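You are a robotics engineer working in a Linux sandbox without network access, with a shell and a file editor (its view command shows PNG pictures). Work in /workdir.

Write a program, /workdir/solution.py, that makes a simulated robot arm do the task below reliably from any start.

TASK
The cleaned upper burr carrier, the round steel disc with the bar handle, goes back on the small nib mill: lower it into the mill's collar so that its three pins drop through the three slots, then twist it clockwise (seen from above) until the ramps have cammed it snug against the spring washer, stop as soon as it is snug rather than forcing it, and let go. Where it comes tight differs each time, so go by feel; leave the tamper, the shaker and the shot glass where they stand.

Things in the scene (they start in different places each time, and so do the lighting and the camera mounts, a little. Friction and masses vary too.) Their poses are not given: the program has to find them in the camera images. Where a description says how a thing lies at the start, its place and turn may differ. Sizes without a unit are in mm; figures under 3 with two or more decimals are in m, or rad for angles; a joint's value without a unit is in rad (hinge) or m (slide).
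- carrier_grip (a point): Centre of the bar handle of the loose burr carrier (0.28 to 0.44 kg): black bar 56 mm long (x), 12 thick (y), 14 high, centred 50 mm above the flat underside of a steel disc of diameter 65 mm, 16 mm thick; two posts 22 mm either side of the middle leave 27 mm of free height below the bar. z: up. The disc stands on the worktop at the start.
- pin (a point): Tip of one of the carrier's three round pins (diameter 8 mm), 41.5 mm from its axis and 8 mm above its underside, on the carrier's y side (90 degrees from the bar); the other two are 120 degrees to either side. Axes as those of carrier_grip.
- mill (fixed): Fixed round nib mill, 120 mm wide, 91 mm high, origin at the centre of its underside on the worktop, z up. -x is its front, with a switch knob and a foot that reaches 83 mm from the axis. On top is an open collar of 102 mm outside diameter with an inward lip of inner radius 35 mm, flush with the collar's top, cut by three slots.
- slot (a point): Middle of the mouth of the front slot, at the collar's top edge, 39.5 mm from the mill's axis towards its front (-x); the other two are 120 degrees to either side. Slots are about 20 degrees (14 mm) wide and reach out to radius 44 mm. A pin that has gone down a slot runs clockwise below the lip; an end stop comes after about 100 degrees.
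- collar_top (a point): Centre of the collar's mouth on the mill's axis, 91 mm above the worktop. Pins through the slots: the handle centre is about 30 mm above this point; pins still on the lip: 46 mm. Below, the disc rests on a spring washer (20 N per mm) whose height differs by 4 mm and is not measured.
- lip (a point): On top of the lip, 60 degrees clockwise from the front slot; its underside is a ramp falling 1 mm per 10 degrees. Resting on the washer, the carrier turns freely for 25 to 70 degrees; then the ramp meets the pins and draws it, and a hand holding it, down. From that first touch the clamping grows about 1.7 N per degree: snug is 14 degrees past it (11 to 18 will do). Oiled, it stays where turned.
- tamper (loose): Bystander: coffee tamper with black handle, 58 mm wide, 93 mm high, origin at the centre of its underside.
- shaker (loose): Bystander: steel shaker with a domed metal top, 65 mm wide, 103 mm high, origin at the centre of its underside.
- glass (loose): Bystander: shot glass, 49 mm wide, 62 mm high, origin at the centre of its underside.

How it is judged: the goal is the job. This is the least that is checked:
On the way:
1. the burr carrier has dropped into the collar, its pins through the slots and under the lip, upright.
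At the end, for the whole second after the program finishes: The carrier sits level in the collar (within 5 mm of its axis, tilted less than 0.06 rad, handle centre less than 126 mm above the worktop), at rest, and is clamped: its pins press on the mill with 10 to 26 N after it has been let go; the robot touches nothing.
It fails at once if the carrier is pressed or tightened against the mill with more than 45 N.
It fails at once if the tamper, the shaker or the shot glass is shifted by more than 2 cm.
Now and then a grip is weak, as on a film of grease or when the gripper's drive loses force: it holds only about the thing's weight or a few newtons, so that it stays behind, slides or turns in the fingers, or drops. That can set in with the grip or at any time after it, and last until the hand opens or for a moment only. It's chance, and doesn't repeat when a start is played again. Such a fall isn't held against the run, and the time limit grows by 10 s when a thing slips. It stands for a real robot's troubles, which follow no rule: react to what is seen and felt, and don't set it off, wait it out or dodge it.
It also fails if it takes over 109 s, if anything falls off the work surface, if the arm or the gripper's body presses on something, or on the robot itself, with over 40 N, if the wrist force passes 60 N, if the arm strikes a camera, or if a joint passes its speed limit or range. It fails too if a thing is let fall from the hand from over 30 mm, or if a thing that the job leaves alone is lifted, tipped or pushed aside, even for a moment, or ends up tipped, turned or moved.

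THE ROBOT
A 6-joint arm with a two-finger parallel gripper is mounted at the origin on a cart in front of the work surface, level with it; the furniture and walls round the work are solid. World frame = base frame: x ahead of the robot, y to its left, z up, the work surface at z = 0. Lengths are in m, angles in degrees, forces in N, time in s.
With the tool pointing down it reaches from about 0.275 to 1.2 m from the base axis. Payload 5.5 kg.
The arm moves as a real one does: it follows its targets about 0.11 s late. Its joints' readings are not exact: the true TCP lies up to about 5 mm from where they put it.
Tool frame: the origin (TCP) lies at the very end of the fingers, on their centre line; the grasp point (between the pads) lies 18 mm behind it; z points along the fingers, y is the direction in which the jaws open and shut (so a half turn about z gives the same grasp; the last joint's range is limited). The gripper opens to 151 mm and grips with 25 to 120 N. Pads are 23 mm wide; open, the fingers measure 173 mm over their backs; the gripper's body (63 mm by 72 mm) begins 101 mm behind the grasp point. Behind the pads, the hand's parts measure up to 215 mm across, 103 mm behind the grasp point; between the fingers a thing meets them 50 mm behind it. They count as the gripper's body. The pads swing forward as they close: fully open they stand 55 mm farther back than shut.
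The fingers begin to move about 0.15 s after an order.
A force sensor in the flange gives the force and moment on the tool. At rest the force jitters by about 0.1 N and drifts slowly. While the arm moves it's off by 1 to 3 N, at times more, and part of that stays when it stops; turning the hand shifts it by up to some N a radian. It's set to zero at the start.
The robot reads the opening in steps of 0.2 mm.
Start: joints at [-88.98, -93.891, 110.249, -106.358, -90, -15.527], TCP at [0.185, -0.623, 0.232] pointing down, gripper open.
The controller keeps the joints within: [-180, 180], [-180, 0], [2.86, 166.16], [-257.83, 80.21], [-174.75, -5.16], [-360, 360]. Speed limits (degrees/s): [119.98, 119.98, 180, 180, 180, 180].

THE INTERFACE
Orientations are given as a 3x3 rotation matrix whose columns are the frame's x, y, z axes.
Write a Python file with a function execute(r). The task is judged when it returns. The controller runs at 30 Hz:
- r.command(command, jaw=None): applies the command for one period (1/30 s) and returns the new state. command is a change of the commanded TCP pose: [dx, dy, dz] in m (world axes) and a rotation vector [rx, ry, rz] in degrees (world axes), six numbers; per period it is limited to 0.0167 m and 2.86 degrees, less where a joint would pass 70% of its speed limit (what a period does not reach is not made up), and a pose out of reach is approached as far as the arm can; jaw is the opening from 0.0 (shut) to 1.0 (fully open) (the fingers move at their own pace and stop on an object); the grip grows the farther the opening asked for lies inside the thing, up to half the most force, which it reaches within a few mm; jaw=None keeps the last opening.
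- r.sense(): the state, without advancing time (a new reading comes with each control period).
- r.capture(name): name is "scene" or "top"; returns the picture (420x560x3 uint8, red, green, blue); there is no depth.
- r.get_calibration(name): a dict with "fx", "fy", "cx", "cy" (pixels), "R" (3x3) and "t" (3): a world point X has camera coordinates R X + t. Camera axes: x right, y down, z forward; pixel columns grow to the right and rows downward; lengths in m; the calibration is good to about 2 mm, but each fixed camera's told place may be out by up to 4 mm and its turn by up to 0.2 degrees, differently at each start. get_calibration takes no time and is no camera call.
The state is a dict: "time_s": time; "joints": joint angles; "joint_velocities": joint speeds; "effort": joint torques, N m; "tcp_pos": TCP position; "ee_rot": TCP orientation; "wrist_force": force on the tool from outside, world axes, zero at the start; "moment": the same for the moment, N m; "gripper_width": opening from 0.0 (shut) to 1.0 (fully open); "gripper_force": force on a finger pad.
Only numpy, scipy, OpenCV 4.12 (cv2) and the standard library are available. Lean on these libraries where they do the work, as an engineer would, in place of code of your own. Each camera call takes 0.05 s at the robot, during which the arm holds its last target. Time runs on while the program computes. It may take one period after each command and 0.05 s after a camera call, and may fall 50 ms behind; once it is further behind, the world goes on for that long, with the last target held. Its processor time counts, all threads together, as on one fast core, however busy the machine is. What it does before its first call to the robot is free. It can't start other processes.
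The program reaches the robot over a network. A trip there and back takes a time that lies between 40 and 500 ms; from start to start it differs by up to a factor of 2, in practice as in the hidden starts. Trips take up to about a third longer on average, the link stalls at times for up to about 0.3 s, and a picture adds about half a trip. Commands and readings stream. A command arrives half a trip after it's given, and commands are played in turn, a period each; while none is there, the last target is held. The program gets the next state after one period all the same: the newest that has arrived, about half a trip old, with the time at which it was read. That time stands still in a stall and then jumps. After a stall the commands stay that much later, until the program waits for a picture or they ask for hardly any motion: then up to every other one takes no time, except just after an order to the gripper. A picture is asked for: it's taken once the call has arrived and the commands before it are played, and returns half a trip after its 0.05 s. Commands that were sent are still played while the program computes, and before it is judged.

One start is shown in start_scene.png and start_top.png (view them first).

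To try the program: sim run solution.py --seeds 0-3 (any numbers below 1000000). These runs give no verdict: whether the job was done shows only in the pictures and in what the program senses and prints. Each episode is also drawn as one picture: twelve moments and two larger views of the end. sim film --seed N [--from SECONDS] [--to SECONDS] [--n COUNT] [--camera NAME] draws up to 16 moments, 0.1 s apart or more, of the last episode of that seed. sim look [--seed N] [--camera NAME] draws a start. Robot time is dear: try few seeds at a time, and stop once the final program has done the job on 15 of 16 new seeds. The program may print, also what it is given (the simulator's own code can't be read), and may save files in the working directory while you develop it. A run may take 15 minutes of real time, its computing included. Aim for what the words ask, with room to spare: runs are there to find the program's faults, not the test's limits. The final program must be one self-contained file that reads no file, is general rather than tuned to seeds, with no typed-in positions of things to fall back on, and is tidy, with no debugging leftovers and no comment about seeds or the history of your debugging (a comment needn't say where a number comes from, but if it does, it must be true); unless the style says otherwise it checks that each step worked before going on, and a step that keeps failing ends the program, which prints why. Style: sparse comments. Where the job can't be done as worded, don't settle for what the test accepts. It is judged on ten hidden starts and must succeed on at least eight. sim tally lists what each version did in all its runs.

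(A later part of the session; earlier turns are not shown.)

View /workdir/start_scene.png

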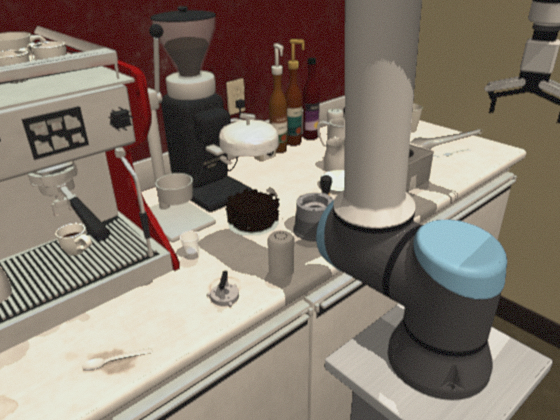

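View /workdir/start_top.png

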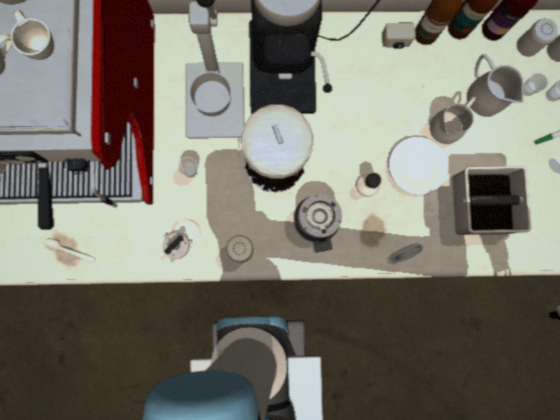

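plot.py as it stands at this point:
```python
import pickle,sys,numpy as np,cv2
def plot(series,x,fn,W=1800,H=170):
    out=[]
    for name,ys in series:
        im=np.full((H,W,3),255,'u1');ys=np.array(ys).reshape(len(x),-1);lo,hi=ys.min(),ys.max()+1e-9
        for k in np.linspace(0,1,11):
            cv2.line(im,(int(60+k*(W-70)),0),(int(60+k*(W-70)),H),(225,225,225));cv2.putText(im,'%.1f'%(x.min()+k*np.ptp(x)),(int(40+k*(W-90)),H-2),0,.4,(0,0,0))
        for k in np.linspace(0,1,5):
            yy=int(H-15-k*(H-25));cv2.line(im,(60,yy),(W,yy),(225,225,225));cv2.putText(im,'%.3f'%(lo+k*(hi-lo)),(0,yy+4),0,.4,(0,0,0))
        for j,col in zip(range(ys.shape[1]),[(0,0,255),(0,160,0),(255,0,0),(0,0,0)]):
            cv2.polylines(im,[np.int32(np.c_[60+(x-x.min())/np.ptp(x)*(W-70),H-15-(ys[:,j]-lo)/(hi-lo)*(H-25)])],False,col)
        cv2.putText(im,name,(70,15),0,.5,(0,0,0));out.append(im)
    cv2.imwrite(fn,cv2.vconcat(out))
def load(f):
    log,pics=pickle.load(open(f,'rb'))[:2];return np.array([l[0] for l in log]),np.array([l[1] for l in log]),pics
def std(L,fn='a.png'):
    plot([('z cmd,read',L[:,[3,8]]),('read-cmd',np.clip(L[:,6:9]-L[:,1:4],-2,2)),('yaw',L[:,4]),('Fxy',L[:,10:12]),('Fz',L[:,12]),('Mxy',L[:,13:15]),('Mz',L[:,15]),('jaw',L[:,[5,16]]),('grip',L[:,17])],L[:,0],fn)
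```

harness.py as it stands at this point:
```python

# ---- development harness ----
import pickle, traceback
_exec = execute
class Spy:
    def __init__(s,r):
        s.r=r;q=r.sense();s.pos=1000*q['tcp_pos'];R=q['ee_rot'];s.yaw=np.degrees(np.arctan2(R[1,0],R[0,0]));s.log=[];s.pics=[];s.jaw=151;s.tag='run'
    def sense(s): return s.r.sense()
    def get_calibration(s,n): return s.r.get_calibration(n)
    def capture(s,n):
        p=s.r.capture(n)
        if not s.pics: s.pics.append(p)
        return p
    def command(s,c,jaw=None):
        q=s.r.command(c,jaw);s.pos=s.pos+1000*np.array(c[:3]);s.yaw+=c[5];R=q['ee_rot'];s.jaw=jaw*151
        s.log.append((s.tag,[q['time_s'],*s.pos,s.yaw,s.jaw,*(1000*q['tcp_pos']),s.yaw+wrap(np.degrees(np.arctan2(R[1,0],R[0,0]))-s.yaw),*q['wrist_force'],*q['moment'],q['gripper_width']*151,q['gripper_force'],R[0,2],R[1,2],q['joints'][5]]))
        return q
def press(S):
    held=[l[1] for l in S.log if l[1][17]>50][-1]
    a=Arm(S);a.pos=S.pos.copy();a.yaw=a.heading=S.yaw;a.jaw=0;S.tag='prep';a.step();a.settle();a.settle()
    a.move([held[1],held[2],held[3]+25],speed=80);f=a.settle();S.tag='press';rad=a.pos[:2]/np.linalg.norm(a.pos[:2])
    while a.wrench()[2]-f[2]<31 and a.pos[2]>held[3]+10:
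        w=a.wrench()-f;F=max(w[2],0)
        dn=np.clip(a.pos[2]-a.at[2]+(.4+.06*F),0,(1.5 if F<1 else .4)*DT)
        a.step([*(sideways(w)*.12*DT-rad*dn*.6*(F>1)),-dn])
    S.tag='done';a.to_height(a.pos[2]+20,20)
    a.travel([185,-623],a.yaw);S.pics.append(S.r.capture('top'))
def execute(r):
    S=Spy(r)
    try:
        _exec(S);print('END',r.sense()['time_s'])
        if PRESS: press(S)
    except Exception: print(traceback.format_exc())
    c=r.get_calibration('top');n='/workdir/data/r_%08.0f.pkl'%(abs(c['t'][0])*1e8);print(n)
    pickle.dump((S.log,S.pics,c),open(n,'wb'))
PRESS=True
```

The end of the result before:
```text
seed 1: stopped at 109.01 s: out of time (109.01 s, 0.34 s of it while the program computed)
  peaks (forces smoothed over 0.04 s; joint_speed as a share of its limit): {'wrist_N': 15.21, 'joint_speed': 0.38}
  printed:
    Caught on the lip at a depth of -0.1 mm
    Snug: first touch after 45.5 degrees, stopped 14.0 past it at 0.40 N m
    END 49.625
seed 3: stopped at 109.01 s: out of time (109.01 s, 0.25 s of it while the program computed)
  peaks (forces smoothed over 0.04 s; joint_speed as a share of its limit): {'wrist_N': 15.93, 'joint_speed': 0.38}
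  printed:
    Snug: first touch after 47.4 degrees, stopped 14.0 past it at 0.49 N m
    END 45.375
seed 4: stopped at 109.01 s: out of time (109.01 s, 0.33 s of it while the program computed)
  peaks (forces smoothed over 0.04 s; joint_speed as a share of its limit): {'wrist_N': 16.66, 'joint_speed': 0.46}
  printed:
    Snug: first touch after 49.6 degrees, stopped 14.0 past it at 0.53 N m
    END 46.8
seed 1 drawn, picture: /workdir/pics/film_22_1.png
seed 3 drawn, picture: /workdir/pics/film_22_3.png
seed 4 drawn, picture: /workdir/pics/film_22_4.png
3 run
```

```bash
cd /workdir; sed -i 's/(.4+.06\*F)/(.7+.13*F)/; s/and a.pos\[2\]>held\[3\]+10:/and a.pos[2]>held[3]+10 and a.time<100:/' harness.py
cat solution.py harness.py > x.py; sim run x.py --seeds 5,6,7
cat > pr.py <<'E'
from plot import *
im=np.full((800,1500,3),255,'u1')
for n,f in enumerate(sys.argv[1:]):
  T,L,p=load(f);Q=L[T=='press'];z=Q[:5].mean(0);F=Q[:,12]-z[12];k=F>1;F=F[k];Z=Q[k,8];Z=Z[0]-Z
  for a,b in zip(F,Z): cv2.circle(im,(int(a*40),int(780-b*350-n*60)),2,[(0,0,255),(0,160,0),(255,0,0),(0,0,0),(255,0,255)][n],-1)
  print(f,[round(np.polyfit(F[(F>a)&(F<a+4)],Z[(F>a)&(F<a+4)],1)[0],3) for a in range(2,28,2)],np.abs(Q[k,10:12]-z[10:12]).max(0))
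for a in range(0,35,5): cv2.line(im,(a*40,0),(a*40,800),(200,200,200));cv2.putText(im,str(a),(a*40,20),0,.6,(0,0,0))
cv2.imwrite('a.png',im)
E
python3 pr.py $(ls -t data/r_*|head -3)
```

View /workdir/a.png

View /workdir/pics/film_22_1.png

```text
seed 5: ran (85.17 s, 0.32 s of it while the program computed)
  peaks (forces smoothed over 0.04 s; joint_speed as a share of its limit): {'wrist_N': 31.96, 'joint_speed': 0.38}
  printed:
    Weak grip: setting the carrier down to grip it again
    Weak grip: setting the carrier down to grip it again
    Snug: first touch after 59.7 degrees, stopped 14.0 past it at 0.43 N m
    END 64.7917
    /workdir/data/r_02968894.pkl
seed 6: ran (65.15 s, 0.32 s of it while the program computed)
  peaks (forces smoothed over 0.04 s; joint_speed as a share of its limit): {'wrist_N': 31.58, 'joint_speed': 0.46}
  printed:
    Snug: first touch after 33.6 degrees, stopped 14.0 past it at 0.41 N m
    END 41.7167
    /workdir/data/r_05661840.pkl
seed 7: ran (79.64 s, 0.42 s of it while the program computed)
  peaks (forces smoothed over 0.04 s; joint_speed as a share of its limit): {'wrist_N': 31.67, 'joint_speed': 0.38}
  printed:
    Caught on the lip at a depth of 0.1 mm
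    Caught on the lip at a depth of -0.5 mm
    Caught on the lip at a depth of -0.1 mm
    Snug: first touch after 57.4 degrees, stopped 14.0 past it at 0.48 N m
    END 58.975
    /workdir/data/r_05222338.pkl
seed 5 drawn, picture: /workdir/pics/film_25_5.png
seed 6 drawn, picture: /workdir/pics/film_25_6.png
seed 7 drawn, picture: /workdir/pics/film_25_7.png
3 run
data/r_02968894.pkl [np.float64(0.026), np.float64(0.034), np.float64(0.036), np.float64(0.029), np.float64(0.029), np.float64(0.029), np.float64(0.031), np.float64(0.033), np.float64(0.036), np.float64(0.038), np.float64(0.039), np.float64(0.046), np.float64(0.053)] [2.16384957 1.83025443]
data/r_05222338.pkl [np.float64(0.028), np.float64(0.026), np.float64(0.036), np.float64(0.033), np.float64(0.027), np.float64(0.029), np.float64(0.03), np.float64(0.03), np.float64(0.034), np.float64(0.039), np.float64(0.043), np.float64(0.046), np.float64(0.052)] [2.54870048 2.0991    ]
data/r_05661840.pkl [np.float64(0.021), np.float64(0.031), np.float64(0.03), np.float64(0.026), np.float64(0.027), np.float64(0.027), np.float64(0.027), np.float64(0.029), np.float64(0.03), np.float64(0.033), np.float64(0.037), np.float64(0.034), np.float64(0.046)] [3.07436383 1.46287959]
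```

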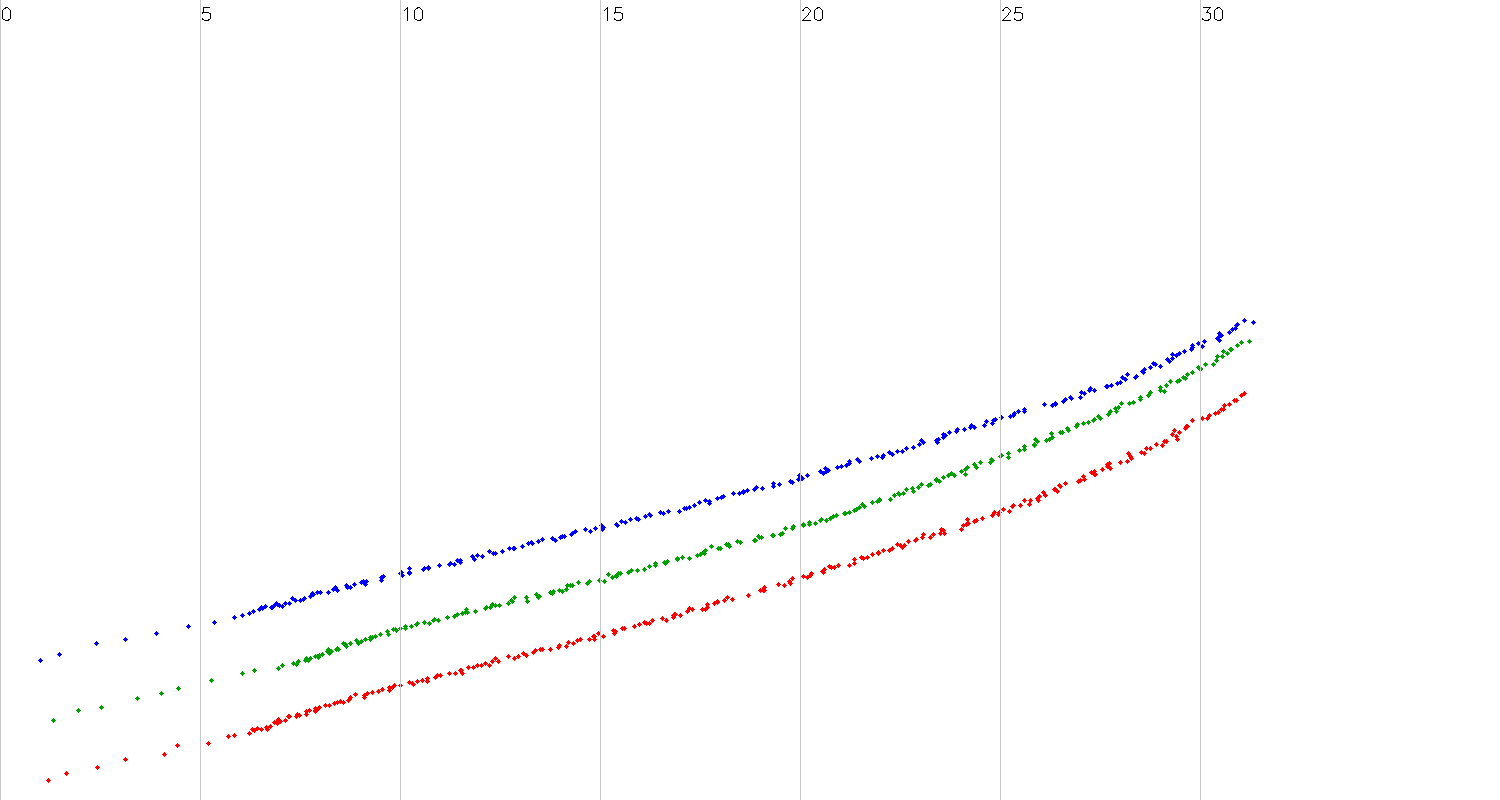

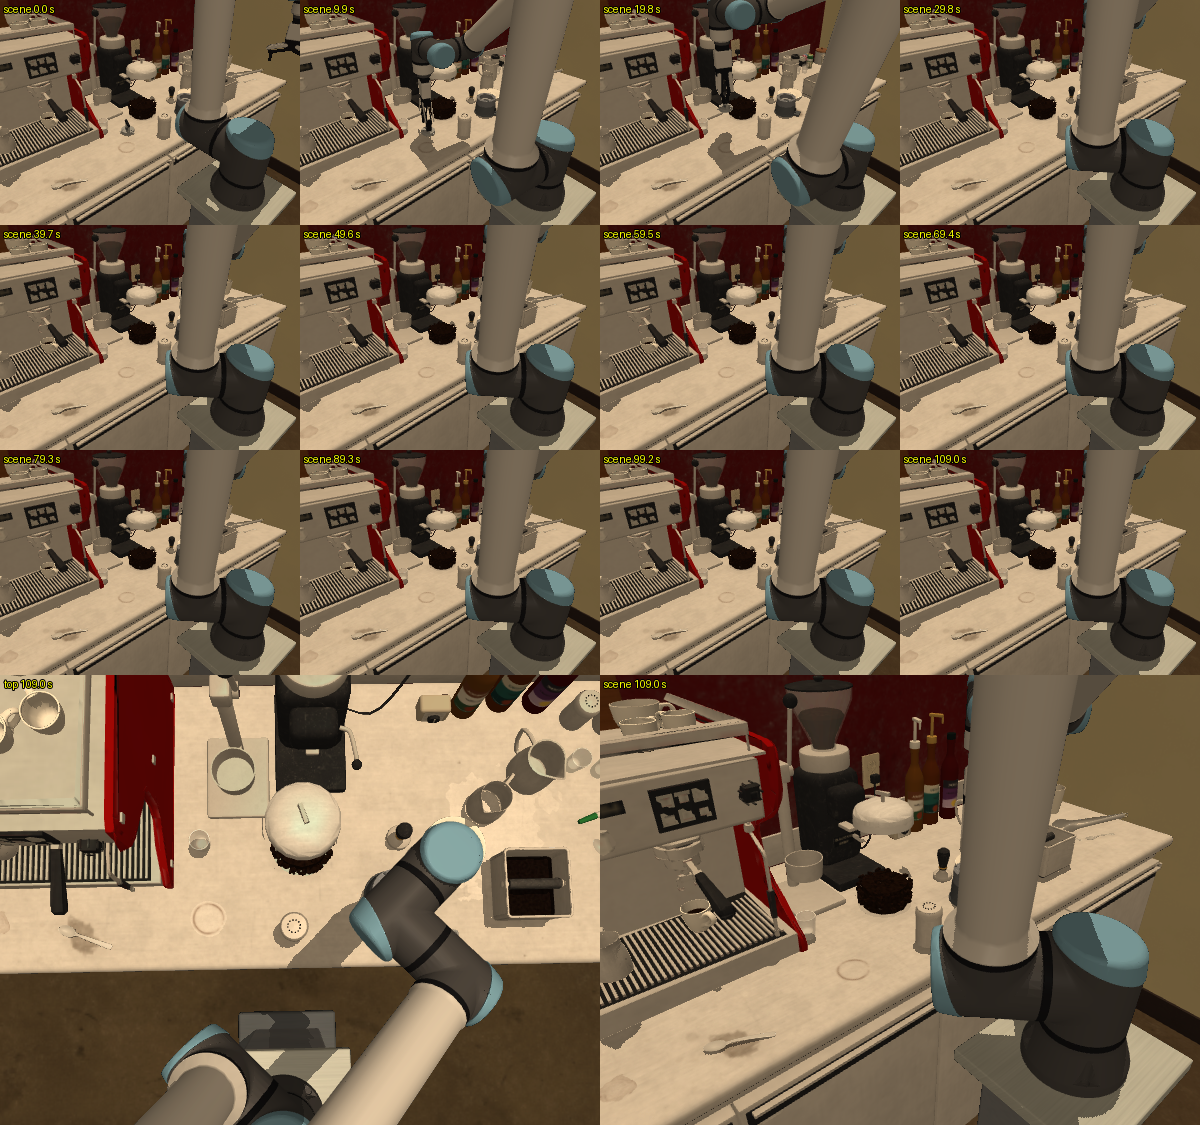

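```bash
cd /workdir; python3 -c "
from plot import *
np.set_printoptions(precision=2,suppress=True,linewidth=200)
T,L,p=load('data/r_02968894.pkl');std(L[(L[:,0]>13)&(L[:,0]<40)],'a.png')
T,L,p=load('data/r_05222338.pkl');Q=L[(L[:,0]>24)&(L[:,0]<46)];plot([('z',Q[:,[3,8]]),('xy',Q[:,1:3]-Q[0,1:3]),('yaw',Q[:,4]),('F',Q[:,10:13]-Q[0,10:13]),('M',Q[:,13:16]-Q[0,13:16])],Q[:,0],'b.png')
"
cat > h2.py <<'E'
_press=press
def press(S):
    held=[l[1] for l in S.log if l[1][17]>50][-1]
    a=Arm(S);a.pos=S.pos.copy();a.yaw=a.heading=S.yaw
    def once(tag):
        a.jaw=0;S.tag='prep';a.wait(lambda:a.width<1);a.move([held[1],held[2],held[3]+25],speed=80);f=a.settle();S.tag=tag;rad=a.pos[:2]/np.linalg.norm(a.pos[:2])
        while a.wrench()[2]-f[2]<33 and a.time<100:
            w=a.wrench()-f;F=max(w[2],0)
            dn=np.clip(a.pos[2]-a.at[2]+(.7+.13*F),0,(1.2 if F<1 else .6)*DT)
            a.step([*(sideways(w)*.12*DT-rad*dn*.6*(F>1)),-dn])
        S.tag='done';a.move([held[1],held[2],held[3]+28],speed=20)
    once('press');a.open();a.to_height(held[3]);a.grip_bar();a.move(a.pos+[0,0,1.5],yaw=a.yaw+22,rate=20);a.open();a.to_height(held[3]+28);once('free')
E
cat solution.py harness.py h2.py > x.py; sim run x.py --seeds 8,9
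```

View /workdir/a.png

View /workdir/b.png

```text
seed 8: ran (81.26 s, 0.32 s of it while the program computed)
  peaks (forces smoothed over 0.04 s; joint_speed as a share of its limit): {'wrist_N': 34.07, 'joint_speed': 0.38}
  printed:
    Snug: first touch after 57.8 degrees, stopped 14.0 past it at 0.44 N m
    END 47.1333
    /workdir/data/r_03168452.pkl
seed 9: stopped at 87.84 s: the force at the wrist passed 60 N (87.84 s, 0.34 s of it while the program computed)
  peaks (forces smoothed over 0.04 s; joint_speed as a share of its limit): {'wrist_N': 67.42, 'joint_speed': 0.39}
  printed:
    Caught on the lip at a depth of 1.0 mm
    Caught on the lip at a depth of -0.4 mm
    Caught on the lip at a depth of 0.0 mm
    Caught on the lip at a depth of -0.4 mm
    Caught on the lip at a depth of 3.3 mm
    Caught on the lip at a depth of 3.2 mm
    Caught on the lip at a depth of 3.2 mm
    Caught on the lip at a depth of 2.9 mm
    Stopped: the pins do not find the slots
    END 54.975
seed 8 drawn, picture: /workdir/pics/film_27_8.png
seed 9 drawn, picture: /workdir/pics/film_27_9.png
2 run
```

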